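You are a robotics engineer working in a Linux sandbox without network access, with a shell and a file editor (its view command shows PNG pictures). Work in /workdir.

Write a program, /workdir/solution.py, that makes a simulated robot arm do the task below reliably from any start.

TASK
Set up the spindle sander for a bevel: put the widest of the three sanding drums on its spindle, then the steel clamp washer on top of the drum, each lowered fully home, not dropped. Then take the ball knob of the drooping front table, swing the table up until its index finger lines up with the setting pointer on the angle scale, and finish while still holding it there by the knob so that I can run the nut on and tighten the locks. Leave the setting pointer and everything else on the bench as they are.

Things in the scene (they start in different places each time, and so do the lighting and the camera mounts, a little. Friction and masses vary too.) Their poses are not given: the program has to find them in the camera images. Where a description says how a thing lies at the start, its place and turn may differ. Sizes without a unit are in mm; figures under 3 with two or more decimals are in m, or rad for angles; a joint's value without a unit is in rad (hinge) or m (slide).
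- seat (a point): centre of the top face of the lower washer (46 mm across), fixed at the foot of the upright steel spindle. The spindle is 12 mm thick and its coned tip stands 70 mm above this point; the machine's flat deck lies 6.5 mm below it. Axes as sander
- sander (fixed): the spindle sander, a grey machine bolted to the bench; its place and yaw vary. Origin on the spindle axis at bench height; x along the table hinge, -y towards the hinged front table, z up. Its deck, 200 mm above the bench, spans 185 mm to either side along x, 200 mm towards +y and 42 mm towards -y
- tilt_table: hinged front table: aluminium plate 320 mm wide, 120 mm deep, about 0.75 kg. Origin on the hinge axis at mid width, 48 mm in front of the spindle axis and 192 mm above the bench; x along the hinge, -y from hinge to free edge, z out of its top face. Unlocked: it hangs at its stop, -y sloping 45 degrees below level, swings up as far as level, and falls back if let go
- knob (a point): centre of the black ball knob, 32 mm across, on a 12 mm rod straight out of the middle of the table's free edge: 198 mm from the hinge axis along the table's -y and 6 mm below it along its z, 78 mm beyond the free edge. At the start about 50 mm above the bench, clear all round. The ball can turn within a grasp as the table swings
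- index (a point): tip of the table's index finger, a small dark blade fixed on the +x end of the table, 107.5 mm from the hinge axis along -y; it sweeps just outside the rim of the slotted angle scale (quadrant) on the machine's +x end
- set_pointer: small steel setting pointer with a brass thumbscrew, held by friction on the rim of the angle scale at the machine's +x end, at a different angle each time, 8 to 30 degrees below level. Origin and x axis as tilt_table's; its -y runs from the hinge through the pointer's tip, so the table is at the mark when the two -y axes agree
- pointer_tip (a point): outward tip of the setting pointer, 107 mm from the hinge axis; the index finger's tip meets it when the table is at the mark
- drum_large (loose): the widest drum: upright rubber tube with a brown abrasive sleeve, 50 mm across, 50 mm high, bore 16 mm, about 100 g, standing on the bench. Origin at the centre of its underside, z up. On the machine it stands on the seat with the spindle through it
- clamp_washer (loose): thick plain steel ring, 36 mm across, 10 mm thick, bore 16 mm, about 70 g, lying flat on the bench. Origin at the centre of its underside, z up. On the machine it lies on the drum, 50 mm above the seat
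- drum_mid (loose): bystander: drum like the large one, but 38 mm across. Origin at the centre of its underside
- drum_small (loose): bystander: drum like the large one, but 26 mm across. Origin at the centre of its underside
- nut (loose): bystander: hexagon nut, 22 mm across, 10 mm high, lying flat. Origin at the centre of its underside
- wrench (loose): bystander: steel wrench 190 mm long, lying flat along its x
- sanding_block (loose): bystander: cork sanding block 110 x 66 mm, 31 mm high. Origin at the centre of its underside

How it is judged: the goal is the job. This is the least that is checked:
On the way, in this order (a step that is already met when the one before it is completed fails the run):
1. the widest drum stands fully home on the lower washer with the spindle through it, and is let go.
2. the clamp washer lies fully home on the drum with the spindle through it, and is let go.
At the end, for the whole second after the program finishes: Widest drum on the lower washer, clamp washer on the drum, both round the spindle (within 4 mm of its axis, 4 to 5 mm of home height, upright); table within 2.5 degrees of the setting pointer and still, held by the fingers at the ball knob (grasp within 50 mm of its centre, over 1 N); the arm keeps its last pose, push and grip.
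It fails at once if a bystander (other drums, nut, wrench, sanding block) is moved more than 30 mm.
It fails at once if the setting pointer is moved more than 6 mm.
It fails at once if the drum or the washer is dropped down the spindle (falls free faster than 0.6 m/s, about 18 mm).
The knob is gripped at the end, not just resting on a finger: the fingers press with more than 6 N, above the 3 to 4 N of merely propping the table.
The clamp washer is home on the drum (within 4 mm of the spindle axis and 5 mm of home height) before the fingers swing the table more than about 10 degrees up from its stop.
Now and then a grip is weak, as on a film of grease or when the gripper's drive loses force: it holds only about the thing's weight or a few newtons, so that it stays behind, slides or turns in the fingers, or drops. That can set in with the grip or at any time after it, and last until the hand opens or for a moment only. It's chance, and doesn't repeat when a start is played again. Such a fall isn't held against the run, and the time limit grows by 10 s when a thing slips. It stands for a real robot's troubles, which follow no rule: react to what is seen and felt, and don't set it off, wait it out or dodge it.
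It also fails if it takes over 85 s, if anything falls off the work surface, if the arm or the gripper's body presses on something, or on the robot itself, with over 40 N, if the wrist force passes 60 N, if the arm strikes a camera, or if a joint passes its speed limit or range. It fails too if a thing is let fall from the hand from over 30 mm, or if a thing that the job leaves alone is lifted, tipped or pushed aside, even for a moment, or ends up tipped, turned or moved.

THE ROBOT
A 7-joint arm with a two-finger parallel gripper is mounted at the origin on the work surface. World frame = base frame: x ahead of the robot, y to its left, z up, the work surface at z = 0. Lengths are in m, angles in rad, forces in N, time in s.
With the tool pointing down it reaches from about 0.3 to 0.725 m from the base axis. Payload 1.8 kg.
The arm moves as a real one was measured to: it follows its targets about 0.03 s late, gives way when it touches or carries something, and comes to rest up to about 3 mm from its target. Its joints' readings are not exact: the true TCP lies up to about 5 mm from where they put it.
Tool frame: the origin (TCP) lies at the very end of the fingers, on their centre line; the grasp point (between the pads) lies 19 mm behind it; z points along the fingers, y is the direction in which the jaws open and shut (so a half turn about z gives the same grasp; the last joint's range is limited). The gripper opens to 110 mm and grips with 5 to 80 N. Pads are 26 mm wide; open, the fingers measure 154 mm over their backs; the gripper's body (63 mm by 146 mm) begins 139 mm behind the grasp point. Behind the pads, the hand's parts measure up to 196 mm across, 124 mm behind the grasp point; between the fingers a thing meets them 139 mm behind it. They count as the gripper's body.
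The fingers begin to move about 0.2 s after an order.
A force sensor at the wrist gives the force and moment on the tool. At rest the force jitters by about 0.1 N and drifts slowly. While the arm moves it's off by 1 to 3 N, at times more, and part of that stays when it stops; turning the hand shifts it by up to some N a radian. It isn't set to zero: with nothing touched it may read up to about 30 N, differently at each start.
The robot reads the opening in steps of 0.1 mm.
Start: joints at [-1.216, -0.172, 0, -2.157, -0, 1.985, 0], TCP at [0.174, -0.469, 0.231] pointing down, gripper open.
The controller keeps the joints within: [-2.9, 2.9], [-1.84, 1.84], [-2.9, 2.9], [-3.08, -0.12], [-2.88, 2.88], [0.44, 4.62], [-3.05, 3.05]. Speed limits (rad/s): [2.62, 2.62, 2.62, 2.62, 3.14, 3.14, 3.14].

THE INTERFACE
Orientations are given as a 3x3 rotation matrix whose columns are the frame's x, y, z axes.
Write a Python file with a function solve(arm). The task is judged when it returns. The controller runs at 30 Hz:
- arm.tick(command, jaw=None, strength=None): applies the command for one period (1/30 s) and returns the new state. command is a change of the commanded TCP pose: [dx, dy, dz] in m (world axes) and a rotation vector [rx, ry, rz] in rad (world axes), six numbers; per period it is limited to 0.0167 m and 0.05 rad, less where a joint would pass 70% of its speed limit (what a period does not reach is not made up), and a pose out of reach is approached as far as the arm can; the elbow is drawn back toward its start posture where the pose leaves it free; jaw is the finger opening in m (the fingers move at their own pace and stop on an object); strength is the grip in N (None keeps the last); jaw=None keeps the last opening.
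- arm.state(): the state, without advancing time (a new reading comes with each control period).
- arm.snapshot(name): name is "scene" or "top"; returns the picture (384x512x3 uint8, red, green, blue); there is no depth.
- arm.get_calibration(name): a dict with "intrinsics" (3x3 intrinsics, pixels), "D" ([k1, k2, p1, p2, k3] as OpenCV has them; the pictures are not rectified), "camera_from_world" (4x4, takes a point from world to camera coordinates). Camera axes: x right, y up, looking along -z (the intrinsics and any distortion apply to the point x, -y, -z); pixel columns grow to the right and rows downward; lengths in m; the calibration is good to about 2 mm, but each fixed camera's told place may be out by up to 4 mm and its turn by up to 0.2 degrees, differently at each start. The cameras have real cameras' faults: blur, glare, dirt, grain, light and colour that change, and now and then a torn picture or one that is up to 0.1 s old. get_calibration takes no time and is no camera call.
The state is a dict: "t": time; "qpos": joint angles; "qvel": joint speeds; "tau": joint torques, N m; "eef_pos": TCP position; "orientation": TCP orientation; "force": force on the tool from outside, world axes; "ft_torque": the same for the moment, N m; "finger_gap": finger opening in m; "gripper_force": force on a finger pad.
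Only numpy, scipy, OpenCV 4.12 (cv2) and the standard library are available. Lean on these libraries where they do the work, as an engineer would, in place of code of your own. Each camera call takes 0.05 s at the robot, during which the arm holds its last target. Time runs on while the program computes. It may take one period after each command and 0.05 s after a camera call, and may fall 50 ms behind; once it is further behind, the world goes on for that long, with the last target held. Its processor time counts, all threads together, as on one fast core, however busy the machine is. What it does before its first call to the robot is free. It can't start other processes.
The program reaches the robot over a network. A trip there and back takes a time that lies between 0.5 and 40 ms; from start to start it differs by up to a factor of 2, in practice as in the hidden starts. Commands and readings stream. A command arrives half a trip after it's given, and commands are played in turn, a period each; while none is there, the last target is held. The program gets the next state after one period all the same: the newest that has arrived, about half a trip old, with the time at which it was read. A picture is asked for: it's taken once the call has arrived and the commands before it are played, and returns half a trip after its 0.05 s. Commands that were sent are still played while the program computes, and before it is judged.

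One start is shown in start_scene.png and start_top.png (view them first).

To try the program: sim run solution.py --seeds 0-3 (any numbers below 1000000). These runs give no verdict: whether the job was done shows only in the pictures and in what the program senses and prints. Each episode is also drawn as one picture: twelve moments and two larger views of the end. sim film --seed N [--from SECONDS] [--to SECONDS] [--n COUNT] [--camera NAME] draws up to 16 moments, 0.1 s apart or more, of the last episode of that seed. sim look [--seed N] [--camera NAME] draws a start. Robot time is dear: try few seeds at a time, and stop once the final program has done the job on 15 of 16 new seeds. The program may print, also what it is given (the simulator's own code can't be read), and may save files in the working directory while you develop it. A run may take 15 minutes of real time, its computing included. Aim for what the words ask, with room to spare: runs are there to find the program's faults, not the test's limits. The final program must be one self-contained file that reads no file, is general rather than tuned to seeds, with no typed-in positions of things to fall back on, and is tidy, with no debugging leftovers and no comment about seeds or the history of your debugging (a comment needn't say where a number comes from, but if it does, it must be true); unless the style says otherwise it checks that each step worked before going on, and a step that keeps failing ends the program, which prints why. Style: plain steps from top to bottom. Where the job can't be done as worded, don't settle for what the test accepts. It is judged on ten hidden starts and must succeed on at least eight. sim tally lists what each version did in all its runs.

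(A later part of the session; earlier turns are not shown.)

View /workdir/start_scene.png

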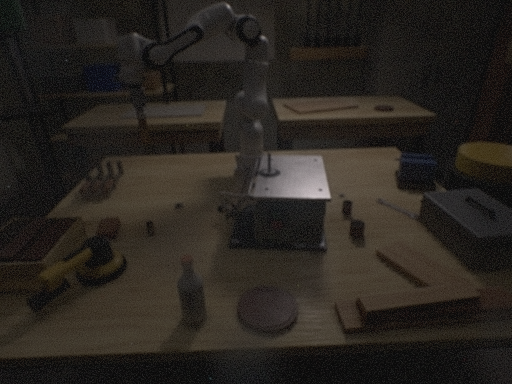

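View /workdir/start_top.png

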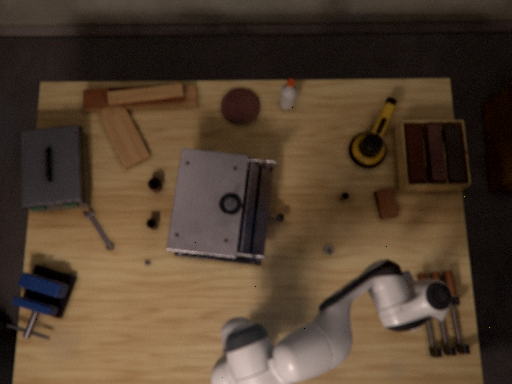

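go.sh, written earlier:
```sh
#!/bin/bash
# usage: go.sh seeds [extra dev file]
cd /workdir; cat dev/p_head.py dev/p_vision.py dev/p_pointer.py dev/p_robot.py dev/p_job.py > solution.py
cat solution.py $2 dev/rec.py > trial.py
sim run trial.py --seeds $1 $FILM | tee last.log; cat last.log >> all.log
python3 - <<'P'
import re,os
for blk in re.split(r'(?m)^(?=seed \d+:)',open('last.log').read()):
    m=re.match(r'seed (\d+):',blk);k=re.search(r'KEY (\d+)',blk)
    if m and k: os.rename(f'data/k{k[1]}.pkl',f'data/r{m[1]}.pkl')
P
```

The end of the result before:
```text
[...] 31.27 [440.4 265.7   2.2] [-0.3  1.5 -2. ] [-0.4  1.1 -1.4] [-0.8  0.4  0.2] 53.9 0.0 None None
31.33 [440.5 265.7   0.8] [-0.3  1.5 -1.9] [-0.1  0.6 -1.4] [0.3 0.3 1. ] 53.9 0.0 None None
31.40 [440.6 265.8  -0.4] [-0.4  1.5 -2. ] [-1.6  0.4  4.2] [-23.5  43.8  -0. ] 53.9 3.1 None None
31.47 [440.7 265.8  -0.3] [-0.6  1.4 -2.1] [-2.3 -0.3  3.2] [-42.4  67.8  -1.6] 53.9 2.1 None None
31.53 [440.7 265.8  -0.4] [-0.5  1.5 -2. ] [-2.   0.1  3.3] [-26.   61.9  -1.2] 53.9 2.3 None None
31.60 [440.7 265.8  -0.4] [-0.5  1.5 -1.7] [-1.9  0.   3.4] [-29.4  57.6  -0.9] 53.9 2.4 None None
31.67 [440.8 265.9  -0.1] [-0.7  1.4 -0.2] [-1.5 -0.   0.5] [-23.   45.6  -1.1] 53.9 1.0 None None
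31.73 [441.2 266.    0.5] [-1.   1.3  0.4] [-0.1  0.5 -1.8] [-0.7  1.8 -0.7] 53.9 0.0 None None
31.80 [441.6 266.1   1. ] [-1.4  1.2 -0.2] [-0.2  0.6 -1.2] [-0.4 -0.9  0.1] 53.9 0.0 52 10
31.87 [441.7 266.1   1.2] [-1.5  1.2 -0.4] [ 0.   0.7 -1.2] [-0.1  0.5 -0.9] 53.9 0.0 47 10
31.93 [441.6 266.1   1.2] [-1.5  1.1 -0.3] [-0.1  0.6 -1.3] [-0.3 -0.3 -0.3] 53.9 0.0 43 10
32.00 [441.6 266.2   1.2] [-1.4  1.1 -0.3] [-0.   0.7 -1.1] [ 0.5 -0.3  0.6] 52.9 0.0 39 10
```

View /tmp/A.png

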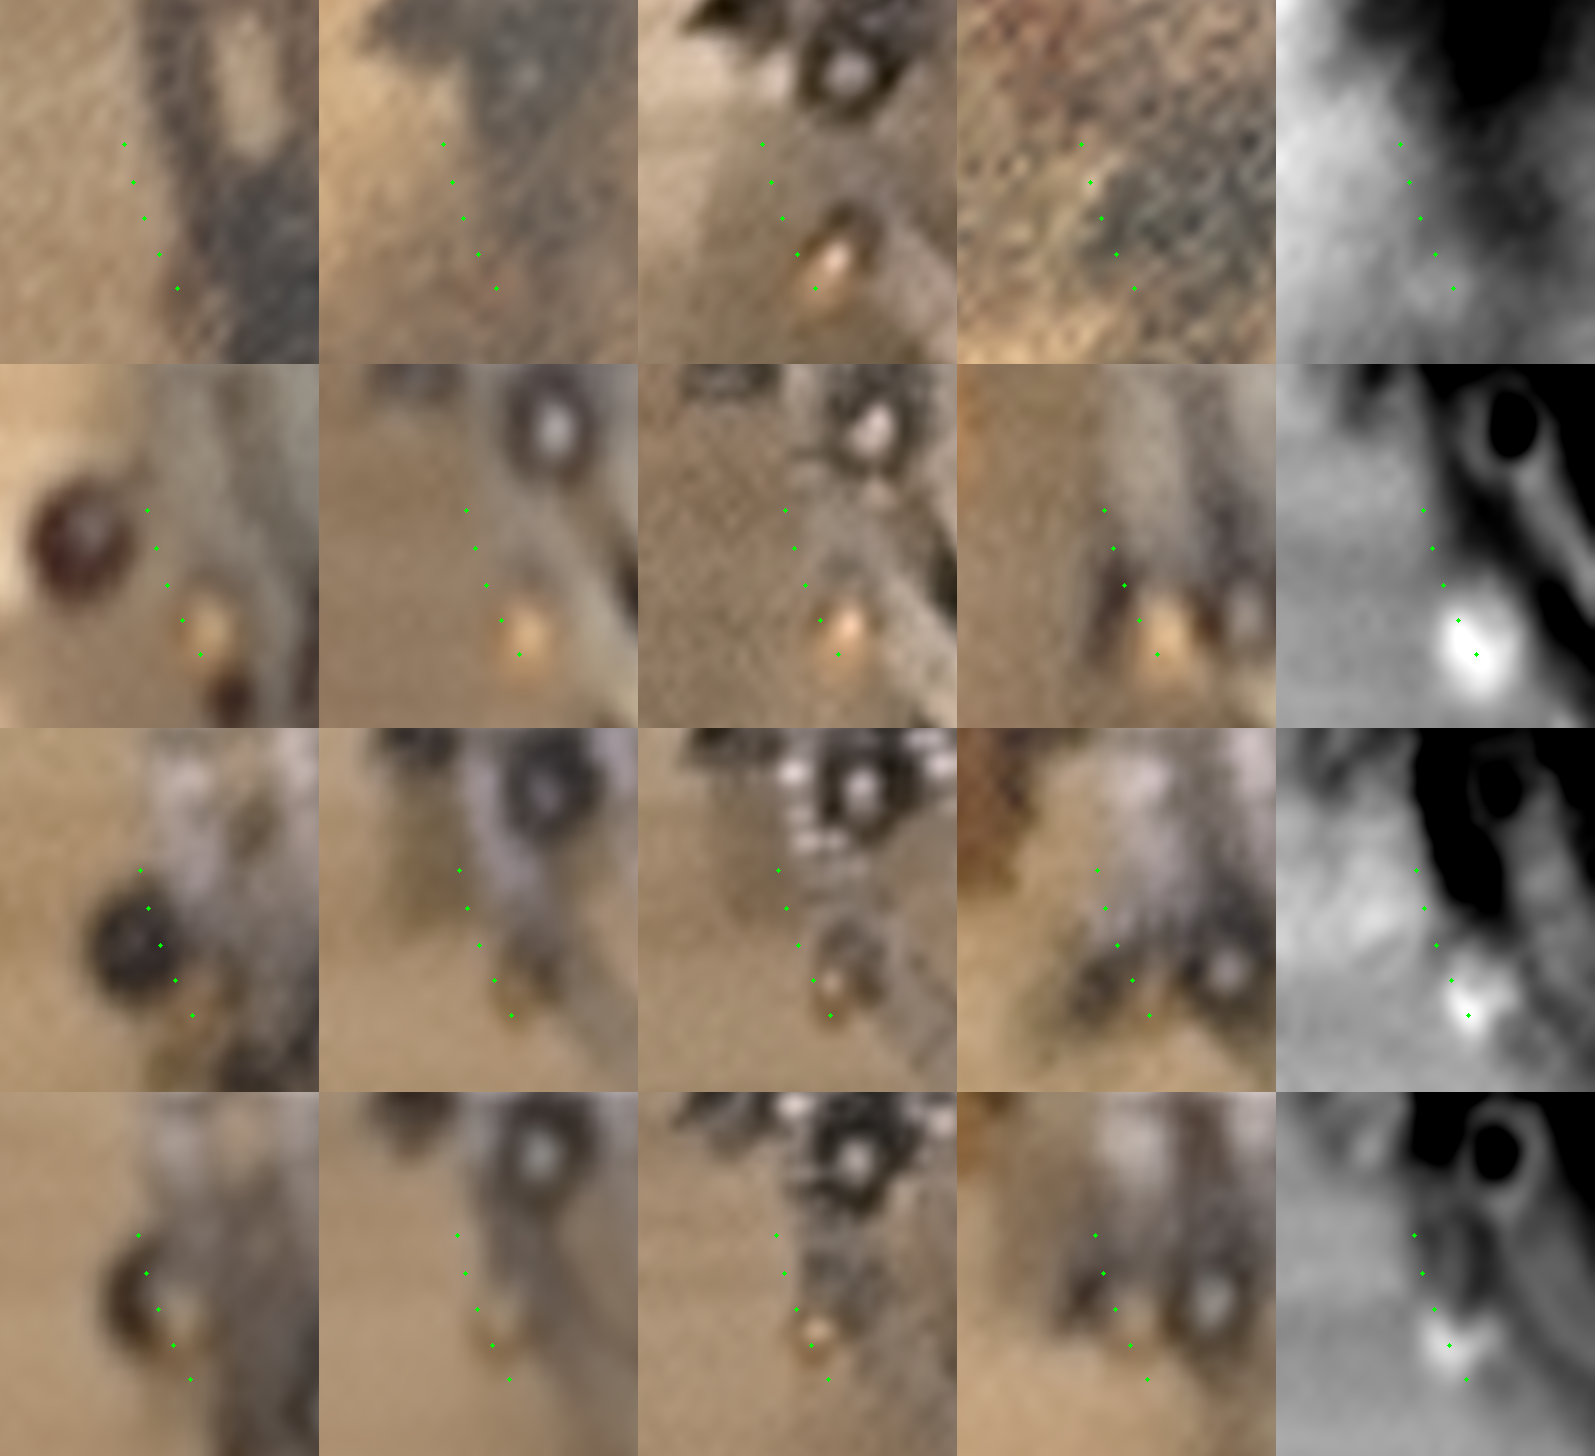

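```bash
cd /workdir/dev; cat go.sh; wc -l p_*.py; cat p_head.py p_robot.py p_job.py
```

```bash
cd /workdir/dev; cat p_vision.py
```

```bash
cd /workdir/dev; cat p_pointer.py rec.py; cat lab.py t29.py; sim tally | tail -30
```

```text
#!/bin/bash
# usage: go.sh seeds [extra dev file]
cd /workdir; cat dev/p_head.py dev/p_vision.py dev/p_pointer.py dev/p_robot.py dev/p_job.py > dev/full.py; grep -v "#DBG" dev/full.py > solution.py
cat dev/full.py $2 dev/rec.py > trial.py
sim run trial.py --seeds $1 $FILM | tee last.log; cat last.log >> all.log
python3 - <<'P'
import re,os
for blk in re.split(r'(?m)^(?=seed \d+:)',open('last.log').read()):
    m=re.match(r'seed (\d+):',blk);k=re.search(r'KEY (\d+)',blk)
    if m and k: os.rename(f'data/k{k[1]}.pkl',f'data/r{m[1]}.pkl')
P
   94 p_head.py
  286 p_job.py
  111 p_pointer.py
  143 p_robot.py
  111 p_try.py
  232 p_vision.py
  977 total
"""Set up the spindle sander for a bevel: drum on, clamp washer on, table held at the pointer."""
from collections import namedtuple

import cv2
import numpy as np
from scipy import ndimage, optimize, special
from scipy.spatial.transform import Rotation

cv2.setNumThreads(1)

# The machine, in its own frame (m, rad). Table angles count downward from level.
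DECK = 0.200
SEAT = DECK + 0.0065
SPINDLE_TIP = SEAT + 0.070
SPINDLE_RADIUS = 0.006
SCREWS = np.array([[0.13, 0, DECK], [0.13, 0.17, DECK], [-0.13, 0, DECK], [-0.13, 0.17, DECK]])
HINGE = np.array([0, -0.048, 0.192])
STOP = np.radians(45)
KNOB_OUT, KNOB_BELOW, KNOB_WIDTH = 0.198, 0.006, 0.032

# The parts to fit: `home` is the height of the underside when fitted, `grip` that of the fingertips above it.
Part = namedtuple("Part", "name width height home grip")
DRUM = Part("drum", 0.050, 0.050, SEAT, 0.015)
WASHER = Part("washer", 0.036, 0.010, SEAT + DRUM.height, 0.002)
OTHER_DRUM_WIDTHS = (0.026, 0.038)

# The robot.
DT = 1 / 30
UP = np.array([0.0, 0.0, 1.0])
PAD_DEPTH = 0.019
TRAVEL_HEIGHT = SPINDLE_TIP + 0.055
GRIP_FORCE = 30
FINGER_STIFFNESS = 4400
TRIES = 4


class Failed(Exception):
    """A step cannot be done, so the program ends."""


class Retry(Exception):
    """A try went wrong in a way that another try may mend."""


# ---------------------------------------------------------------- geometry

def place(pose, points):
    """Take points from the frame at pose = (x, y, yaw) into the world."""
    c, s = np.cos(pose[2]), np.sin(pose[2])
    return np.asarray(points) @ np.array([[c, s, 0], [-s, c, 0], [0, 0, 1]]) + [pose[0], pose[1], 0]


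def unplace(pose, points):
    return place([0, 0, -pose[2]], np.asarray(points) - [pose[0], pose[1], 0])


def heading(yaw):
    return np.array([np.cos(yaw), np.sin(yaw), 0.0])


def circle(radius, count, z=0.0):
    a = np.arange(count) * 2 * np.pi / count
    return np.c_[radius * np.cos(a), radius * np.sin(a), np.full(count, z)]


def lattice(xs, ys, zs):
    return np.stack(np.meshgrid(xs, ys, zs, indexing="ij"), axis=-1)


def on_table(angle, x, out, below=0.0):
    """Machine-frame position of a point of the table, `out` from the hinge, at a table angle."""
    c, s = np.cos(angle), np.sin(angle)
    return HINGE + np.stack(np.broadcast_arrays(x, -out * c + below * s, -out * s - below * c), axis=-1)


def knob_at(angle):
    return on_table(angle, 0.0, KNOB_OUT, KNOB_BELOW)


def machine_pieces():
    """Point clouds of the machine's convex pieces, with the table at its stop."""
    span = lambda a, b: np.linspace(a, b, int((b - a) / 0.005) + 2)
    deck = lattice(span(-0.185, 0.185), span(-0.048, 0.2), [DECK - 0.01, DECK])
    base = lattice(span(-0.17, 0.17), span(-0.125, 0.19), [0.0, 0.012])
    table = on_table(STOP, span(-0.16, 0.16)[:, None], span(0, 0.125), -0.004)
    scales = [on_table(np.linspace(-0.1, 0.9, 20)[:, None], x, span(0, 0.108)) for x in (-0.178, 0.185)]
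    rod = on_table(STOP, np.array([[-0.006], [0.006]]), span(0.12, KNOB_OUT), KNOB_BELOW)
    ball = knob_at(STOP) + circle(KNOB_WIDTH / 2 + 0.002, 16)
    return [piece.reshape(-1, 3) for piece in (deck, base, table, *scales, rod, ball)]


MACHINE = machine_pieces()


# ---------------------------------------------------------------- motion

def ease(seconds):
    """Progress from 0 to 1, period by period, with a smooth start and stop."""
    return (1 - np.cos(np.linspace(0, np.pi, int(seconds / DT) + 2))) / 2


class Hand:
    """Moves the hand, which always points down. Places are as the arm's own readings give them."""

    def __init__(self, arm):
        self.arm = arm
        self.state = arm.state()
        self.command = self.pos
        self.sag = np.zeros(3)
        self.yaw = np.arctan2(self.state["orientation"][1][0], self.state["orientation"][0][0])
        self.start = self.pos, self.yaw
        self.zero = np.array(self.state["force"])
        self.held_gap = None

    @property
    def pos(self):
        return np.array(self.state["eef_pos"])

    @property
    def gap(self):
        return self.state["finger_gap"]

    @property
    def force(self):
        return self.state["force"] - self.zero

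    def tick(self, shift=(0, 0, 0), turn=(0, 0, 0), jaw=None, strength=None):
        self.state = self.arm.tick([*shift, *turn], jaw=jaw, strength=strength)
        self.command = self.command + shift
        if self.held_gap and self.gap < self.held_gap - 0.008:
            self.held_gap = None
            raise Retry("it slipped out of the fingers")

    def wait(self, seconds):
        """Stand still, and return the mean force of the last few periods."""
        forces = []
        for _ in range(round(seconds / DT)):
            self.tick()
            forces.append(self.force)
        return np.mean(forces[-4:], axis=0)

    def tare(self):
        self.zero = self.zero + self.wait(0.17)

    def move(self, goal, yaw=None, speed=0.45, most_force=25):
        """Move smoothly along a straight line; back away from anything that is in the way."""
        shift = goal - self.sag - self.command
        turn = 0.0 if yaw is None else yaw - self.yaw
        length = np.linalg.norm(shift)
        seconds = max(np.pi / 2 * length / speed, np.pi / 2 * abs(turn) / 1.4, np.sqrt(length / 0.3), 0.15)
        before = self.force
        for part in np.diff(ease(seconds)):
            self.tick(shift * part, UP * turn * part)
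            self.yaw += turn * part
            if (before - self.force) @ shift > most_force * length > 0:
                self.move(self.pos - 0.01 * shift / length, most_force=np.inf)
                raise Retry("the hand ran into something")

    def reach(self, goal, yaw=None, tolerance=0.0008):
        """Move through free space, then trim away what the arm falls short by."""
        self.move(goal, yaw)
        for _ in range(3):
            self.wait(0.23)
            self.sag = self.pos - self.command
            down = Rotation.from_euler("xz", [np.pi, self.yaw])
            tilt = (down * Rotation.from_matrix(self.state["orientation"]).inv()).as_rotvec()
            if np.linalg.norm(tilt) > 0.012:
                for part in np.diff(ease(0.3)):
                    self.tick(turn=tilt * part)
            elif np.linalg.norm(goal - self.pos) < tolerance:
                return
            self.move(goal)
        if np.linalg.norm(goal - self.pos) > 0.008:
            raise Failed(f"the arm cannot reach {np.round(goal, 3)}")

    def travel(self, goal, yaw, jaw=None):
        """Rise clear of the machine, then cross to above the goal."""
        self.move(np.r_[(self.command + self.sag)[:2], TRAVEL_HEIGHT])
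        self.tick(jaw=jaw)
        self.move(np.r_[goal[:2], TRAVEL_HEIGHT], yaw)

    def touch(self, direction, distance, speed=0.02):
        """Creep along until something pushes back; return where, or None after `distance`."""
        self.tare()
        end = self.command @ direction + distance
        while self.command @ direction < end:
            self.tick(direction * speed * DT)
            if -self.force @ direction > 3 and -self.wait(0.17) @ direction > 2:
                return self.pos
        return None

    def press_down(self, lowest, force, slow_zones=()):
        """Sink with a bounded push, giving way sideways. True if stopped by something above `lowest`."""
        heights = []
        while self.pos[2] > lowest and len(heights) < 8 / DT:
            felt = self.force
            sideways = felt[:2] * max(0.0, 1 - 1.2 / (np.linalg.norm(felt[:2]) + 1e-9))
            speed = 0.02 if any(abs(self.pos[2] - z) < 0.011 for z in slow_zones) else 0.045
            sink = speed * DT if felt[2] < 2 else min((force - felt[2]) * 0.0001, 0.02 * DT)
            self.tick(np.r_[np.clip(sideways * 0.0001, -0.0005, 0.0005), -sink])
            heights.append(self.pos[2])
            if len(heights) > 8 and heights[-9] - heights[-1] < 0.0003 and felt[2] > 0.75 * force:
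                return True
        return False

    def wait_for_fingers(self):
        self.wait(0.27)
        for _ in range(40):
            before = self.gap
            self.wait(0.07)
            if abs(self.gap - before) < 0.0004:
                break

    def open(self, gap):
        self.held_gap = None
        self.tick(jaw=gap)
        self.wait_for_fingers()

    def feel_width(self, width):
        """Close gently to a little under `width`. True if the fingers then press on something that wide."""
        for jaw in np.linspace(self.gap, width - 0.006, int(abs(self.gap - width + 0.006) / 0.07 / DT) + 2):
            self.tick(jaw=jaw, strength=10)
        self.wait_for_fingers()
        return -0.0045 < self.gap - width < 0.003

    def grip(self, width):
        if not self.feel_width(width):
            raise Retry(f"the fingers found nothing {width * 1000:.0f} mm wide")
        self.tick(jaw=0.0, strength=GRIP_FORCE)
        for _ in range(round(1 / DT)):
            self.tick()
            if self.state["gripper_force"] > 0.8 * GRIP_FORCE:
                self.held_gap = self.gap
                return
        raise Retry("the grip did not tighten")


# ---------------------------------------------------------------- grasp planning

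def nearest_yaw(yaw, now, goal):
    """Of the yaws that give the same grasp, the nearest to `now` that the last joint allows at `goal`."""
    same = yaw + np.pi * np.arange(-3, 4)
    same = same[abs(same - np.arctan2(goal[1], goal[0])) < 2.4]
    return same[np.argmin(abs(same - now))]


def clearance(points, tcp, yaw, gap):
    """How far the hand stays from the points while it comes straight down to `tcp`."""
    p = points - tcp
    along, across, height = abs(p @ heading(yaw)), abs(p @ heading(yaw + np.pi / 2)), p[:, 2]
    fingers = np.maximum(along - 0.014, across - (gap / 2 + 0.022 + 0.15 * height.clip(0)))
    body = np.maximum(along - 0.032, across - max(0.073, gap / 2 + 0.043))
    return np.where(height > 0.11, body, fingers)[height > -0.001].min(initial=1.0)


def roomiest_yaw(hand, tcp, gap, machine, clutter, choices):
    """The yaw that leaves most room to the machine, and then to the things lying about."""
    machine, clutter = (p[np.linalg.norm((p - tcp)[:, :2], axis=1) < 0.14] for p in (machine, clutter))

    def merit(yaw):
        return (10 * min(clearance(machine, tcp, yaw, gap), 0.018) + min(clearance(clutter, tcp, yaw, gap), 0.025)
                - 0.002 * abs(yaw - hand.yaw))

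    yaw = max((nearest_yaw(choice, hand.yaw, tcp) for choice in choices), key=merit)
    if clearance(machine, tcp, yaw, gap) < 0:
        raise Failed("the hand has no room beside the machine")
    return yaw


# ---------------------------------------------------------------- the job

class Job:
    def __init__(self, arm):
        self.hand = Hand(arm)
        self.top, self.scene = Camera(arm, "top"), Camera(arm, "scene")

    def survey(self):
        """Find the sander and the loose things, with the arm still out of the way."""
        picture = self.top.picture(8)
        self.scene_picture = self.scene.picture(20)
        self.sander_seen = find_sander(self.top, picture)
        self.map_bench(picture)
        self.first_drums = self.tall.drums()
        self.taken_from = []

    def map_bench(self, picture):
        arm = lattice([-0.1, 0.6], [-0.12, 0.12], [0.2, 0.7]).reshape(-1, 3)
        hidden_by = [place(self.sander_seen, piece) for piece in MACHINE]
        hidden_by.append(place([0, 0, np.arctan2(self.hand.pos[1], self.hand.pos[0])], arm))
        self.tall = Map(self.top, picture, 0.0, DRUM.height, hidden_by)
        self.low = Map(self.top, picture, 0.0, WASHER.height, hidden_by)

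    def look_again(self):
        self.hand.open(min(self.hand.gap + 0.016, 0.07))
        self.hand.travel(*self.hand.start)
        self.hand.wait(0.1)
        self.map_bench(self.top.picture(8))

    def feel_spindle(self):
        """Touch the spindle from two sides, which ties the top camera's places to the arm's."""
        hand = self.hand
        spot = np.r_[self.sander_seen[:2], SPINDLE_TIP - 0.03]
        hand.travel(spot, hand.yaw, jaw=0.056)
        hand.move(spot, speed=0.2, most_force=10)
        for count, turn in enumerate((0, np.pi / 2, -np.pi / 2)):
            hand.move(spot, hand.yaw + turn)
            hand.wait(0.1)
            side = heading(hand.yaw + np.pi / 2)
            touched = hand.touch(side, 0.045, speed=0.03)
            if touched is None:
                raise Retry("the fingers did not meet the spindle")
            bend = -hand.force @ side / FINGER_STIFFNESS
            error = (touched - spot) @ side - (hand.gap / 2 - SPINDLE_RADIUS + bend)
            spot = spot + side * error
            hand.move(spot)
            if count > 0 and abs(error) < 0.009:
                break
        self.sander = np.r_[spot[:2], self.sander_seen[2]]
        self.offset = spot[:2] - self.sander_seen[:2]
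        self.machine = place(self.sander, np.vstack(MACHINE))

    def locate(self, part):
        """Where the part stands, as the top camera sees it."""
        if part is WASHER:
            centre = self.low.washer()
        else:
            drums = self.tall.drums()
            centre = self.tall.drum_centre(drums[0][1]) if drums and drums[0][0] > 0.040 else None
        if centre is None:
            raise Retry("it is not to be seen on the bench")
        return centre

    def clutter(self):
        """Points of the things on the bench, but for the parts that are taken, as the arm has them."""
        xy = self.low.clutter()
        for part, centre in self.taken_from:
            xy = xy[np.linalg.norm(xy - centre, axis=1) > part.width / 2 + 0.005 + 0.25 * part.height]
        return np.c_[xy + self.offset, np.full(len(xy), 0.035)]

    def pick(self, part):
        hand = self.hand
        centre = self.locate(part)
        self.taken_from.append((part, centre))
        tcp, gap = np.r_[centre + self.offset, part.grip], part.width + 0.018
        yaw = roomiest_yaw(hand, tcp, gap, self.machine, self.clutter(), np.radians(np.arange(0, 180, 4)))
        print('pick', part.name, tcp, yaw, clearance(self.machine, tcp, yaw, gap), clearance(self.clutter(), tcp, yaw, gap), hand.state['t'])#DBG
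        hand.travel(tcp, yaw, jaw=gap)
        hand.reach(np.r_[tcp[:2], 0.065], tolerance=0.0015)
        hand.move(np.r_[tcp[:2], 0.015], speed=0.12, most_force=7)
        if part is WASHER:
            bench = hand.touch(-UP, 0.025)
            if bench is None or abs(bench[2]) > 0.007:
                raise Retry("the fingertips did not come down on the bench beside it")
            hand.move(np.r_[tcp[:2], bench[2] + part.grip])
        hand.grip(part.width)
        self.picked_at = hand.pos, hand.yaw

    def put_back(self, part):
        hand = self.hand
        hand.travel(*self.picked_at)
        hand.reach(self.picked_at[0] + UP * 0.045, tolerance=0.002)
        hand.touch(-UP, 0.05, speed=0.03)
        hand.open(part.width + 0.018)

    def thread(self, part):
        """Lower the held part over the spindle until it is felt to rest on what is below it."""
        hand = self.hand
        home, tip = part.home + part.grip, SPINDLE_TIP + part.grip
        hand.travel(self.sander, nearest_yaw(hand.yaw, hand.yaw, self.sander))
        hand.reach(np.r_[self.sander[:2], min(tip + part.height, TRAVEL_HEIGHT)])
        # The fingers centre the part across the jaws, so a miss can only be along them.
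        for shift in (0, 0.005, -0.005, 0.010, -0.010):
            if shift:
                above = hand.pos + UP * 0.006
                hand.move(above)
                hand.reach(np.r_[self.sander[:2], above[2]] + heading(hand.yaw) * shift)
            hand.tare()
            stopped = hand.press_down(home - 0.010, force=7, slow_zones=(tip, home))
            print('press', stopped, ((hand.pos - [*self.sander[:2], home])*1e3).round(1), hand.force.round(1), hand.state['t'])#DBG
            if not stopped:
                raise Retry("it was not felt to come home")
            if hand.pos[2] < tip - 0.008:
                break
        else:
            self.put_back(part)
            raise Retry("it would not go over the spindle")
        if hand.pos[2] > home + 0.004:
            # It has slid or turned in the fingers; a light grip lets it straighten and go home.
            hand.tick(strength=5)
            hand.wait(0.3)
            hand.press_down(home, force=16)
        hand.move(hand.pos)

    def is_fitted(self, part):
        """Pinch the spindle where the part belongs, and let go again."""
        hand, gap = self.hand, part.width + 0.016
        hand.open(gap)
        spot = np.r_[self.sander[:2], part.home + part.grip + 0.002]
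        if np.linalg.norm(hand.pos - spot) > 0.005:
            hand.move(spot, speed=0.1, most_force=7)
        fitted = hand.feel_width(part.width)
        hand.open(gap)
        return fitted

    def fit(self, part):
        """Take a part from the bench and put it home on the spindle."""
        self.pick(part)
        try:
            self.thread(part)
        except Retry:
            over_spindle = np.linalg.norm(self.hand.pos[:2] - self.sander[:2]) < 0.015
            if not (over_spindle and self.is_fitted(part)):
                raise
        else:
            if not self.is_fitted(part):
                raise Retry("it is not home on the spindle")

    def swing(self, angle):
        """Carry the held knob along its arc to a table angle."""
        angles = self.angle + (angle - self.angle) * ease(max(abs(angle - self.angle) / 0.35, 0.3))
        for step in np.diff(place(self.sander, knob_at(angles)), axis=0):
            self.hand.tick(step)
        self.angle = angle

    def feel_level(self):
        """Raise the table lightly against its upper stop; return the hand's place with the table level."""
        hand = self.hand
        self.swing(np.radians(1.5))
        before = hand.command
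        level = hand.touch(UP, 0.018, speed=0.015)
        if level is None:
            hand.move(before + hand.sag)
            self.let_table_down()
            raise Retry("the knob has slid down in the fingers")
        self.angle = np.radians(1.5) - (hand.command - before)[2] / KNOB_OUT
        return level

    def let_table_down(self):
        self.swing(np.radians(40))
        self.hand.press_down(self.knob_tcp[2] - 0.002, force=8)
        self.hand.open(KNOB_WIDTH + 0.018)

    def bring_to(self, mark, level):
        """Swing to the mark, reckoning the table's angle from the hand's height below `level`."""
        self.swing(mark)
        for _ in range(3):
            self.hand.wait(0.25)
            short = (self.hand.pos[2] - level[2] - (knob_at(mark) - knob_at(0.0))[2]) / (KNOB_OUT * np.cos(mark))
            if abs(short) < np.radians(0.15):
                break
            self.swing(self.angle + short)

    def read_pointer(self):
        """The setting pointer's angle. It is in plain view only while the table is level."""
        picture = self.scene.picture(50)
        aim_at_sander(self.scene, self.scene_picture, self.sander)
        drums = [(min(OTHER_DRUM_WIDTHS, key=lambda known: abs(known - width)), centre + self.offset)
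                 for width, centre in self.first_drums
                 if all(np.linalg.norm(centre - taken) > 0.02 for _, taken in self.taken_from)]
        mark, doubt = ScaleView(self.scene, picture, self.sander, drums).mark()
        print('mark', np.degrees([mark, doubt]).round(2), self.hand.state['t'])#DBG
        return mark

    def hold_table_at_mark(self):
        hand = self.hand
        tcp = self.knob_tcp = place(self.sander, knob_at(STOP)) - UP * (PAD_DEPTH + 0.002)
        yaw = nearest_yaw(self.sander[2] + np.pi / 2, hand.yaw, tcp)
        print('knob', clearance(self.clutter(), tcp, yaw, 0.046), hand.state['t'])#DBG
        if np.linalg.norm((hand.pos - tcp)[:2]) > 0.08 or abs(yaw - hand.yaw) > 0.01:
            hand.travel(tcp, yaw, jaw=KNOB_WIDTH + 0.014)
        else:
            hand.open(KNOB_WIDTH + 0.014)
        hand.reach(tcp + UP * 0.05, tolerance=0.0015)
        hand.move(tcp, speed=0.12, most_force=7)
        hand.grip(KNOB_WIDTH)
        self.angle = STOP
        level = self.feel_level()
        print('level', ((level - place(self.sander, knob_at(0.0)) + UP * (PAD_DEPTH + 0.002))*1e3).round(1))#DBG
        if self.mark is None:
            self.mark = self.read_pointer()
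        for _ in range(TRIES):
            self.bring_to(self.mark, level)
            seen = see_table_angle(self.scene, self.scene.picture(10), self.sander, self.mark)
            hand.wait(0.1)
            print('seen', seen and np.degrees(seen).round(2), hand.state['gripper_force'], hand.force.round(1))#DBG
            if hand.state["gripper_force"] < GRIP_FORCE / 2:
                break
            if seen is not None and abs(seen - self.mark) < np.radians(1.7):
                return
            # The knob may have slid in the fingers: the upper stop tells.
            before, level = level, self.feel_level()
            if abs(level[2] - before[2]) < 0.0015:
                self.bring_to(self.mark, level)
                return
        self.let_table_down()
        raise Retry("the grip on the knob is weak")


def attempt(what, step, recover):
    """Do a step; after a mishap, recover and try it again a few times."""
    for count in range(TRIES):
        try:
            if count:
                recover()
            return step()
        except Retry as mishap:
            print(f"{what}: {mishap}")
    raise Failed(f"{what} kept failing")


def solve(arm):
    job = Job(arm)
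    job.mark = None
    try:
        job.survey()
        attempt("finding the spindle", job.feel_spindle, job.look_again)
        print('offset', job.offset)#DBG
        attempt("fitting the drum", lambda: job.fit(DRUM), job.look_again)
        attempt("fitting the washer", lambda: job.fit(WASHER), job.look_again)
        attempt("raising the table", job.hold_table_at_mark, lambda: job.hand.wait(0.5))
        print(f"Done: the table is held at the pointer, {np.degrees(job.mark):.1f} degrees below level.")
    except Failed as reason:
        print(f"Stopped: {reason}.")
```

```text
# ---------------------------------------------------------------- vision

CELL = 0.002
MAP_X, MAP_Y = np.arange(0.05, 0.85, CELL), np.arange(-0.72, 0.72, CELL)


class Camera:
    def __init__(self, arm, name):
        self.arm, self.name = arm, name
        calibration = arm.get_calibration(name)
        self.K, self.D = np.array(calibration["intrinsics"]), np.array(calibration["D"])
        self.T = (np.diag([1, -1, -1, 1]) @ calibration["camera_from_world"])[:3]
        self.position = -self.T[:, :3].T @ self.T[:, 3]

    def picture(self, frames):
        """The mean of several frames, which takes out grain and flicker."""
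        total = sum(self.arm.snapshot(self.name).astype(np.float32) for _ in range(frames))
        return total / frames

    def project(self, points):
        p = np.asarray(points) @ self.T[:, :3].T + self.T[:, 3]
        n = p[..., :2] / p[..., 2:]
        r2 = (n ** 2).sum(-1, keepdims=True)
        n = n * (1 + r2 * (self.D[0] + r2 * (self.D[1] + r2 * self.D[4])))
        return n * np.diag(self.K)[:2] + self.K[:2, 2]

    def sample(self, image, points):
        """The picture's values at a 2-D array of world points."""
        pixels = self.project(points).astype(np.float32)
        return cv2.remap(image, pixels, None, cv2.INTER_CUBIC, borderMode=cv2.BORDER_REPLICATE).clip(0)


def blur(image, sigma):
    return cv2.GaussianBlur(image, (0, 0), sigma)


def disc(distance, radius, softness):
    return special.ndtr((radius - distance) / softness)


def from_segment(points, end):
    """Distances of 2-D points from the line segment between the origin and `end`."""
    along = np.clip((points * end).sum(-1) / ((end * end).sum(-1) + 1e-12), 0, 1)
    return np.linalg.norm(points - along[..., None] * end, axis=-1)


def radii(half, cell):
    return np.hypot(*np.mgrid[-half:half + 1, -half:half + 1]) * cell


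def match(image, template):
    padded = np.pad(image, len(template) // 2, "edge").astype(np.float32)
    return cv2.matchTemplate(padded, template.astype(np.float32), cv2.TM_CCOEFF_NORMED)


def residual(terms, values):
    """What is left of the values after the best linear mix of the terms is taken away."""
    return (values - terms @ np.linalg.lstsq(terms, values, rcond=None)[0]).ravel()


def peaks(score, least):
    found = np.argwhere((score == ndimage.maximum_filter(score, 15)) & (score > least))
    return found[np.argsort(-score[tuple(found.T)])][:10]


def find_sander(camera, image):
    """The sander's (x, y, yaw), from the dark ring round the spindle and the four deck screws."""
    cell, margin = 0.003, 75
    xs, ys = np.arange(0.1, 1.0, cell), np.arange(-0.5, 0.6, cell)
    view = np.log(camera.sample(image.mean(2), lattice(xs, ys, [DECK])[:, :, 0]) + 8)
    r = radii(17, cell)
    ring = match(view, disc(r, 0.024, cell) - disc(r, 0.040, cell))
    screw = match(view, -np.exp(-(radii(6, cell) / 0.0055) ** 2 / 2)).clip(0)

    def shifted(score, i, j):
        return score[margin + i:len(xs) - margin + i, margin + j:len(ys) - margin + j]

    found = []
    for yaw in np.radians(np.arange(-45, 45.1, 0.75)):
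        offsets = np.round(place([0, 0, yaw], SCREWS)[:, :2] / cell).astype(int)
        _, score, _, (j, i) = cv2.minMaxLoc(shifted(ring, 0, 0) + sum(shifted(screw, *o) for o in offsets))
        found.append((score, xs[i + margin], ys[j + margin], yaw))
    score, *guess = max(found)
    if score < 2.8:
        raise Failed("the sander is not to be seen")
    unit = np.array([0.001, 0.001, 0.005])
    step = fit_marks(image, lambda step, points: camera.project(place(guess + step * unit, points)),
                     weights=[1, 1, 1, 1, 0.5])
    return guess + step * unit


def aim_at_sander(camera, image, sander):
    """Correct the camera's aim, so that it shows the deck's marks where the sander is known to be."""
    told = camera.T.copy()
    middle = told @ [*place(sander, SCREWS[:2].mean(0)), 1]

    def pixels(step, points):
        roll = Rotation.from_rotvec(middle / np.linalg.norm(middle) * step[2] * 0.002)
        camera.T = (Rotation.from_rotvec([step[0] * 0.001, step[1] * 0.001, 0]) * roll).as_matrix() @ told
        return camera.project(place(sander, points))

    pixels(fit_marks(image, pixels, weights=[1, 1, 0, 0.5, 0.2], search=14, stiffness=0.001), SCREWS)


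def fit_marks(image, pixels, weights, search=0, stiffness=0.0):
    """The step (two shifts and a turn) for which pixels(step, points) puts the screws and ring on dark spots."""
    light = ndimage.spline_filter(blur(np.log(image.mean(2) + 8), 0.6))
    groups = [SCREWS, (SCREWS[:, None] + circle(0.016, 12)).reshape(-1, 3),
              circle(0.032, 36, DECK), circle(0.05, 36, DECK)[:22]]
    points, cuts = np.vstack(groups), np.cumsum([len(group) for group in groups[:-1]])

    def cost(step):
        values = ndimage.map_coordinates(light, pixels(step, points).T[::-1], prefilter=False, mode="nearest")
        screws, round_screws, ring, round_ring = np.split(values, cuts)
        darkness = np.r_[round_screws.reshape(4, -1).mean(1) - screws, round_ring.mean() - ring.mean()]
        return stiffness * step[2] ** 2 - darkness @ weights

    shifts = np.arange(-search, search + 1, 2.0)
    start = min(lattice(shifts, shifts, [0.0]).reshape(-1, 3), key=cost)
    simplex = start + np.r_[np.zeros((1, 3)), 2 * np.eye(3)]
    return optimize.minimize(cost, start, method="Nelder-Mead", options={"initial_simplex": simplex, "xatol": 0.02}).x


class Map:
    """A picture from the top camera, redrawn in plan for things of a given height on a level surface."""

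    def __init__(self, camera, image, z, height, hidden_by):
        grid = lattice(MAP_X, MAP_Y, [z + height])[:, :, 0]
        hidden = np.zeros(image.shape[:2], np.float32)
        for points in hidden_by:
            outline = cv2.convexHull(np.round(camera.project(points) * 16).astype(np.int32))
            cv2.fillConvexPoly(hidden, outline, 1, cv2.LINE_8, 4)
        self.xy = grid[..., :2]
        self.foot = (camera.position[:2] - self.xy) * height / (camera.position[2] - z)
        self.seen = camera.sample(hidden, grid) < 0.1
        self.usable = self.seen & (abs(np.linalg.norm(self.xy, axis=2) - 0.51) < 0.24)
        self.colour = camera.sample(image, grid)
        self.light = self.filled(self.colour.mean(2))
        self.blueness = self.filled(np.log(self.colour + 10) @ np.float32([-0.6, -0.4, 1]))

    def filled(self, values):
        """The values, with the hidden cells filled in from their surroundings."""
        weight = self.seen.astype(np.float32)
        return np.where(self.seen, values, blur(values * weight, 10) / (blur(weight, 10) + 1e-6))

    def distance(self, centre):
        return np.linalg.norm(self.xy - centre, axis=2)

    def drums(self):
        """Dark discs that stand by themselves, as (width, centre), the widest first."""
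        r = radii(20, CELL)
        light = np.log(self.light + 20)
        score = np.max([match(light, -disc(r, radius, 0.005)) for radius in (0.011, 0.017, 0.023)], axis=0)
        found = [self.dark_disc(cell) for cell in peaks(score * self.usable, 0.68)]
        return sorted(filter(None, found), key=lambda drum: -drum[0])

    def dark_disc(self, cell):
        """Fit a circle to the edge of the dark patch at a cell (in mm); None if it is no lone dark disc."""
        spokes, steps = circle(1, 48)[:, :2], np.arange(0, 46, 0.5)
        centre = np.zeros(2)
        for _ in range(2):
            at = np.moveaxis(cell + (centre + spokes[:, None] * steps[:, None]) / 1000 / CELL, -1, 0)
            rays = ndimage.map_coordinates(self.light, at, order=1, mode="nearest")
            seen = ndimage.map_coordinates(self.seen, at, order=0)
            core, around = np.percentile(rays[:, :28], 30), np.median(rays[:, -16:])
            outside = (rays > core + 0.4 * (around - core)) & (steps > 5)
            edge = outside.argmax(1)
            good = outside.any(1) & seen[np.arange(len(spokes)), edge]
            if good.sum() < 16 or core > 0.65 * around:
                return None
            rim = centre + spokes[good] * steps[edge[good], None]
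            fit = optimize.least_squares(lambda v: np.linalg.norm(rim - v[:2], axis=1) - v[2],
                                         [*centre, np.percentile(steps[edge[good]], 35)], loss="cauchy", f_scale=0.7)
            centre = fit.x[:2]
        centre = self.xy[tuple(cell)] + centre / 1000
        surround = self.colour[self.seen & (abs(self.distance(centre) - 0.045) < 0.008)]
        on_wood = np.mean(surround[:, 0] > 1.05 * surround[:, 2]) > 0.7
        if not on_wood or np.median(abs(fit.fun)) > 3.5 or fit.x[2] > 30:
            return None
        return 2 * fit.x[2] / 1000, centre

    def drum_centre(self, guess):
        """Refine the widest drum's centre by fitting its top, its side and its shadow (in mm)."""
        near = self.seen & (self.distance(guess) < 0.05)
        near[::2] = near[:, ::2] = False
        xy, colour = (self.xy[near] - guess) * 1000, self.colour[near]
        foot, radius = self.foot[near].mean(0) * 1000, DRUM.width * 500 - 1.5

        def misfit(v):
            centre, shadow = v[:2], v[2:]
            top = disc(np.linalg.norm(xy - centre, axis=1), radius, 4)
            body = disc(from_segment(xy - centre, foot), radius, 4)
            shade = disc(from_segment(xy - centre - foot, shadow), radius, 5)
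            ground = np.c_[np.ones(len(xy)), xy, shade] * (1 - body)[:, None]
            return residual(np.c_[top, body - top, ground], colour)

        starts = [np.r_[0, 0, shadow] for length in (15, 45) for shadow in circle(length, 10)[:, :2]]
        starts.sort(key=lambda v: np.linalg.norm(misfit(v)))
        fits = [optimize.least_squares(misfit, v, x_scale=[1, 1, 5, 5], max_nfev=10) for v in starts[:3]]
        return guess + min(fits, key=lambda fit: fit.cost).x[:2].clip(-9, 9) / 1000

    def washer(self):
        """Centre of the washer, a ring less yellow than the wood and lighter than a drum; None if there is none."""
        def ring(r, radius=WASHER.width / 2):
            return disc(r, radius, 0.0035) - disc(r, 0.4 * radius, 0.0035)

        score = match(self.blueness, ring(radii(16, CELL)))
        found = []
        for cell in peaks(score * self.usable, 0.6):
            guess = self.xy[tuple(cell)]
            near = self.seen & (self.distance(guess) < 0.032)
            xy, blueness, light = self.xy[near] - guess, self.blueness[near], self.light[near]
            flat = np.c_[np.ones(len(xy)), xy]
            fit = optimize.least_squares(
                lambda v: residual(np.c_[ring(np.linalg.norm(xy - v[:2], axis=1), v[2]), flat], blueness),
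                [0, 0, WASHER.width / 2], x_scale=0.001, max_nfev=10)
            r = np.linalg.norm(xy - fit.x[:2], axis=1)
            explained = 1 - fit.fun.var() / (residual(flat, blueness).var() + 1e-12)
            lightness = light[r < 0.018].mean() / np.median(light[r > 0.024])
            if explained > 0.68 and 0.027 < 2 * fit.x[2] < 0.041 and lightness > 0.5:
                found.append((score[tuple(cell)] + explained + 2 * min(lightness, 0.75), guess + fit.x[:2]))
        return max(found, key=lambda f: f[0])[1] if found else None

    def clutter(self):
        """The places that do not look like the bare surface."""
        def usual(values):
            return cv2.resize(ndimage.median_filter(values[::8, ::8], 15), values.shape[::-1])

        odd = (abs(blur(self.blueness, 1.5) - usual(self.blueness)) > 0.1) | (self.light < 0.45 * usual(self.light))
        return self.xy[odd & self.seen]
```

```text
class ScaleView:
    """The scene camera's view of the angle scale's rim while the table is level. Lengths in mm.

    The setting pointer is only a few pixels across and mirrors its surroundings, so it is found by
    its shape: the view is drawn as layers, and their colours are fitted for each angle in turn.
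    """
    CELL, PLANE, BLUR = 1.25, 175, 2.4

    def __init__(self, camera, image, sander, drums):
        out, down = np.meshgrid(np.arange(58, 130, self.CELL), np.arange(0, 95, self.CELL))
        self.grid = np.stack([out, down], axis=-1)
        points = HINGE + np.stack([np.full_like(out, self.PLANE), -out, -down], axis=-1) / 1000
        sight = unplace(sander, camera.position) - points
        self.slope = sight[..., 1:] / sight[..., :1]

        radius, angle = np.hypot(out, down), np.degrees(np.arctan2(down, out))
        lock_knob, index_finger = np.hypot(out - 80, down - 10) < 15, np.hypot(out - 113, down - 2) < 16
        self.used = (radius > 89) & (radius < 122) & (angle > 7) & (angle < 47) & ~lock_knob & ~index_finger
        colour = camera.sample(image, place(sander, points))[self.used] ** 1.5
        colour = colour / colour.mean(0)
        self.light, self.yellow = colour.mean(1), colour[:, 0] - colour[:, 2]

        def ground(z):
            return (points + sight * (z - points[..., 2:]) / sight[..., 2:])[..., :2] * 1000

        def patches(width):
            return [0.1 * np.exp(-((angle - middle) / width) ** 2 / 2) for middle in np.arange(5, 51, 1.2 * width)]

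        u, v = (out - 100) / 20, (down - 40) / 30
        layers = [(1, [1, u, v, u * v, *patches(5)])]
        things = [self.cover(-130 - ground(0.01)[..., 1])]
        for width, centre in drums:
            centre = unplace(sander, [*centre, 0])[:2] * 1000
            things.append(self.cover(from_segment(centre - ground(0), ground(DRUM.height) - ground(0)) - width * 500))
            things.append(self.cover(np.linalg.norm(centre - ground(DRUM.height), axis=-1) - width * 500))
        for thing in things:
            if thing.any():
                layers.append((thing, [1, *np.gradient(blur(thing, 1))]))
        r = np.linalg.norm(self.crossing(174), axis=-1)
        layers.append((self.cover(r - 99.3), [(r - 95) / 30, (angle - 25) / 20, *patches(4), self.cover(r - 88), 1]))
        self.backdrop = self.stack(np.zeros(out.shape + (0,), np.float32), layers)

    def crossing(self, x):
        """Where each line of sight crosses the plane at x, as (out, down) from the hinge."""
        return self.grid - self.slope * (x - self.PLANE)

    def cover(self, distance):
        return np.clip(0.5 - distance / self.CELL, 0, 1).astype(np.float32)

    @staticmethod
    def stack(terms, layers):
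        """Lay each (cover, shading terms) over what is behind it."""
        for cover, shading in layers:
            new = np.stack(np.broadcast_arrays(*shading, np.empty(terms.shape[:2]))[:-1], axis=-1)
            cover = np.float32(cover)[..., None]
            terms = np.concatenate([terms * (1 - cover), new.astype(np.float32) * cover], axis=-1)
        return terms

    def pointer(self, angle):
        """Covers of the pointer's steel block (sides, tip, face) and its brass thumbscrew (side, face)."""
        turn = np.array([[np.cos(angle), -np.sin(angle)], [np.sin(angle), np.cos(angle)]])

        def block(x):
            return (abs(self.crossing(x) @ turn - [94.5, 0]) - [6, 5.7]).max(-1)

        def screw(x):
            return np.linalg.norm(self.crossing(x) @ turn - [97.2, 0], axis=-1) - 4.6

        out, across = np.moveaxis(self.crossing(177) @ turn, -1, 0)
        tip = np.maximum(abs(out - 102.5) - 4.5, abs(across) - 0.7 * (108 - out))
        return [self.cover(d) for d in (np.min([block(x) for x in (174, 178, 182)], axis=0), tip, block(182),
                                        np.min([screw(x) for x in (181, 184.5, 188, 191.5)], axis=0), screw(191.5))]

    @staticmethod
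    def log_error(terms, values, firmness, from_rim):
        """Log of the best colouring's squared error, with the pointer's five parts drawn to the rim's value."""
        each = np.eye(terms.shape[1])
        rows = np.r_[terms, firmness * (each[-5:] - each[-6]), 0.1 * each]
        wanted = np.r_[values, firmness * np.array(from_rim), np.zeros(len(each))]
        return np.log(np.sum((rows @ np.linalg.solve(rows.T @ rows, rows.T @ wanted) - wanted) ** 2))

    def misfit(self, angle):
        """How badly a pointer at this angle explains the view, given that brass is yellower than steel."""
        terms = self.stack(self.backdrop, [(cover, [1]) for cover in self.pointer(angle)])
        sigma = self.BLUR / self.CELL
        terms = cv2.GaussianBlur(terms, (0, 0), sigma, sigmaY=1.17 * sigma)[self.used].astype(float)
        shading = terms[:, [0, -6]] * (self.light[:, None] - 1)
        brass = [-0.04, 0, 0, 0.22, 0.33]
        return (18 * self.log_error(terms, self.light, 0.5, np.zeros(5))
                + 5 * self.log_error(terms, self.yellow, 2.5, brass)
                + 7 * self.log_error(np.c_[shading, terms], self.yellow, 2.5, brass))

    def mark(self):
        """The pointer's angle below level, and how far the reading may be out."""
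        angles = np.radians(np.arange(7.5, 30.6, 0.5))
        misfit = np.array([self.misfit(angle) for angle in angles])
        weight = np.exp(misfit.min() - misfit)
        mean = np.average(angles, weights=weight)
        return mean, np.sqrt(np.average((angles - mean) ** 2, weights=weight))


def see_table_angle(camera, image, sander, expected):
    """The table's angle, from the dark line of the knob's rod; None where the rod does not stand out."""
    angles = expected + np.radians(np.arange(-9, 13, 0.2))
    rod = on_table(angles[:, None], 0.0, np.arange(0.150, 0.170, 0.002), KNOB_BELOW + 0.0015)
    light = np.log(camera.sample(image.mean(2), place(sander, rod)) + 4)
    darkness = np.median(ndimage.gaussian_filter1d(light, 6, axis=0, order=2), axis=1)[20:-20] * 36
    best = darkness.argmax()
    return angles[20 + best] if darkness[best] > 0.05 else None




_solve = solve
class _Rec:
    def __init__(s, arm): s.a=arm; s.log=[]; s.pics=[]; s.last=None
    def state(s): return s.a.state()
    def get_calibration(s,n): return s.a.get_calibration(n)
    def tick(s,c,jaw=None,strength=None):
        st=s.a.tick(c,jaw=jaw,strength=strength); s.log.append((np.array(c,float),jaw,strength,st)); s.last=None; return st
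    def snapshot(s,n):
        im=s.a.snapshot(n)
        if s.last!=n: s.pics.append([n,s.a.state(),0,np.zeros(im.shape,np.uint16)]); s.last=n
        s.pics[-1][2]+=1; s.pics[-1][3]+=im
        return im
def solve(arm):
    import pickle,traceback
    r=_Rec(arm)
    try: _solve(r)
    except Exception: print(traceback.format_exc())
    cal={n:arm.get_calibration(n) for n in('scene','top')}
    k='%05d'%(abs(cal['top']['camera_from_world'][1,3])*1e8%1e5)
    print('KEY',k)
    pickle.dump(dict(cal=cal,log=r.log,pics=r.pics),open(f'/workdir/data/k{k}.pkl','wb'))
# film-based second opinion for full runs; cached in L.pkl
from ev import *
from getfilm import film
import vis
L=pickle.load(open('L.pkl','rb')) if os.path.exists('L.pkl') else {}
for k in map(int,sys.argv[1:]):
    e=info(k);im=film(k,[e['tl']+.5]).mean(0)
    L[k]=dict(cal=e['d']['cal'],q=e['q'],start=e['start'].astype(np.float16),level=e['level'].astype(np.float16),film=im.astype(np.float16),end=e['end'].astype(np.float16))
pickle.dump(L,open('L.pkl','wb'))
from cur import *
np.set_printoptions(precision=1,linewidth=250)
ang=np.arange(5,35,.5);ks=list(map(int,sys.argv[1:])) or sorted(L);R=[]
for k in ks:
    r=[k]
    for x in views(L[k]):
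        m=np.array([x.misfit(a) for a in np.radians(ang)]);p=np.exp(m.min()-m);p/=p.sum();mu=p@ang;r+=[mu,np.sqrt(p@(ang-mu)**2)]
    R.append(r)
print(np.array(R).T)
version 1, probe.py: 2 runs, on seeds 0-1; peak wrist force 0 N, highest fall 0 mm, largest shift of a thing to be left alone 0 mm
version 2, probe.py: 12 runs, on seeds 0-11; peak wrist force 0 N, highest fall 0 mm, largest shift of a thing to be left alone 0 mm
version 3, probe2.py: 1 runs, on seeds 9; peak wrist force 3 N, highest fall 0 mm, largest shift of a thing to be left alone 0 mm
version 4, trial.py: 1 runs, on seeds 6; peak wrist force 6 N, highest fall 0 mm, largest shift of a thing to be left alone 0 mm
version 5, trial.py: 3 runs, on seeds 4-6; peak wrist force 7 N, highest fall 0 mm, largest shift of a thing to be left alone 0 mm
version 6, trial.py: 16 runs, on seeds 0-2,7-19; peak wrist force 12 N, highest fall 0 mm, largest shift of a thing to be left alone 0 mm
version 7, trial.py: 3 runs, on seeds 7,12,17; peak wrist force 3 N, highest fall 0 mm, largest shift of a thing to be left alone 0 mm
version 8, trial.py: 2 runs, on seeds 7,12; peak wrist force 4 N, highest fall 0 mm, largest shift of a thing to be left alone 0 mm
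version 9, trial.py: 4 runs, on seeds 2,7,12,17; peak wrist force 3 N, highest fall 0 mm, largest shift of a thing to be left alone 0 mm
version 10, trial.py: 4 runs, on seeds 3,7,12,17; peak wrist force 8 N, highest fall 0 mm, largest shift of a thing to be left alone 0 mm
version 11, trial.py: 8 runs, on seeds 20-27; peak wrist force 9 N, highest fall 0 mm, largest shift of a thing to be left alone 0 mm
The program as it stands hasn't run.
```

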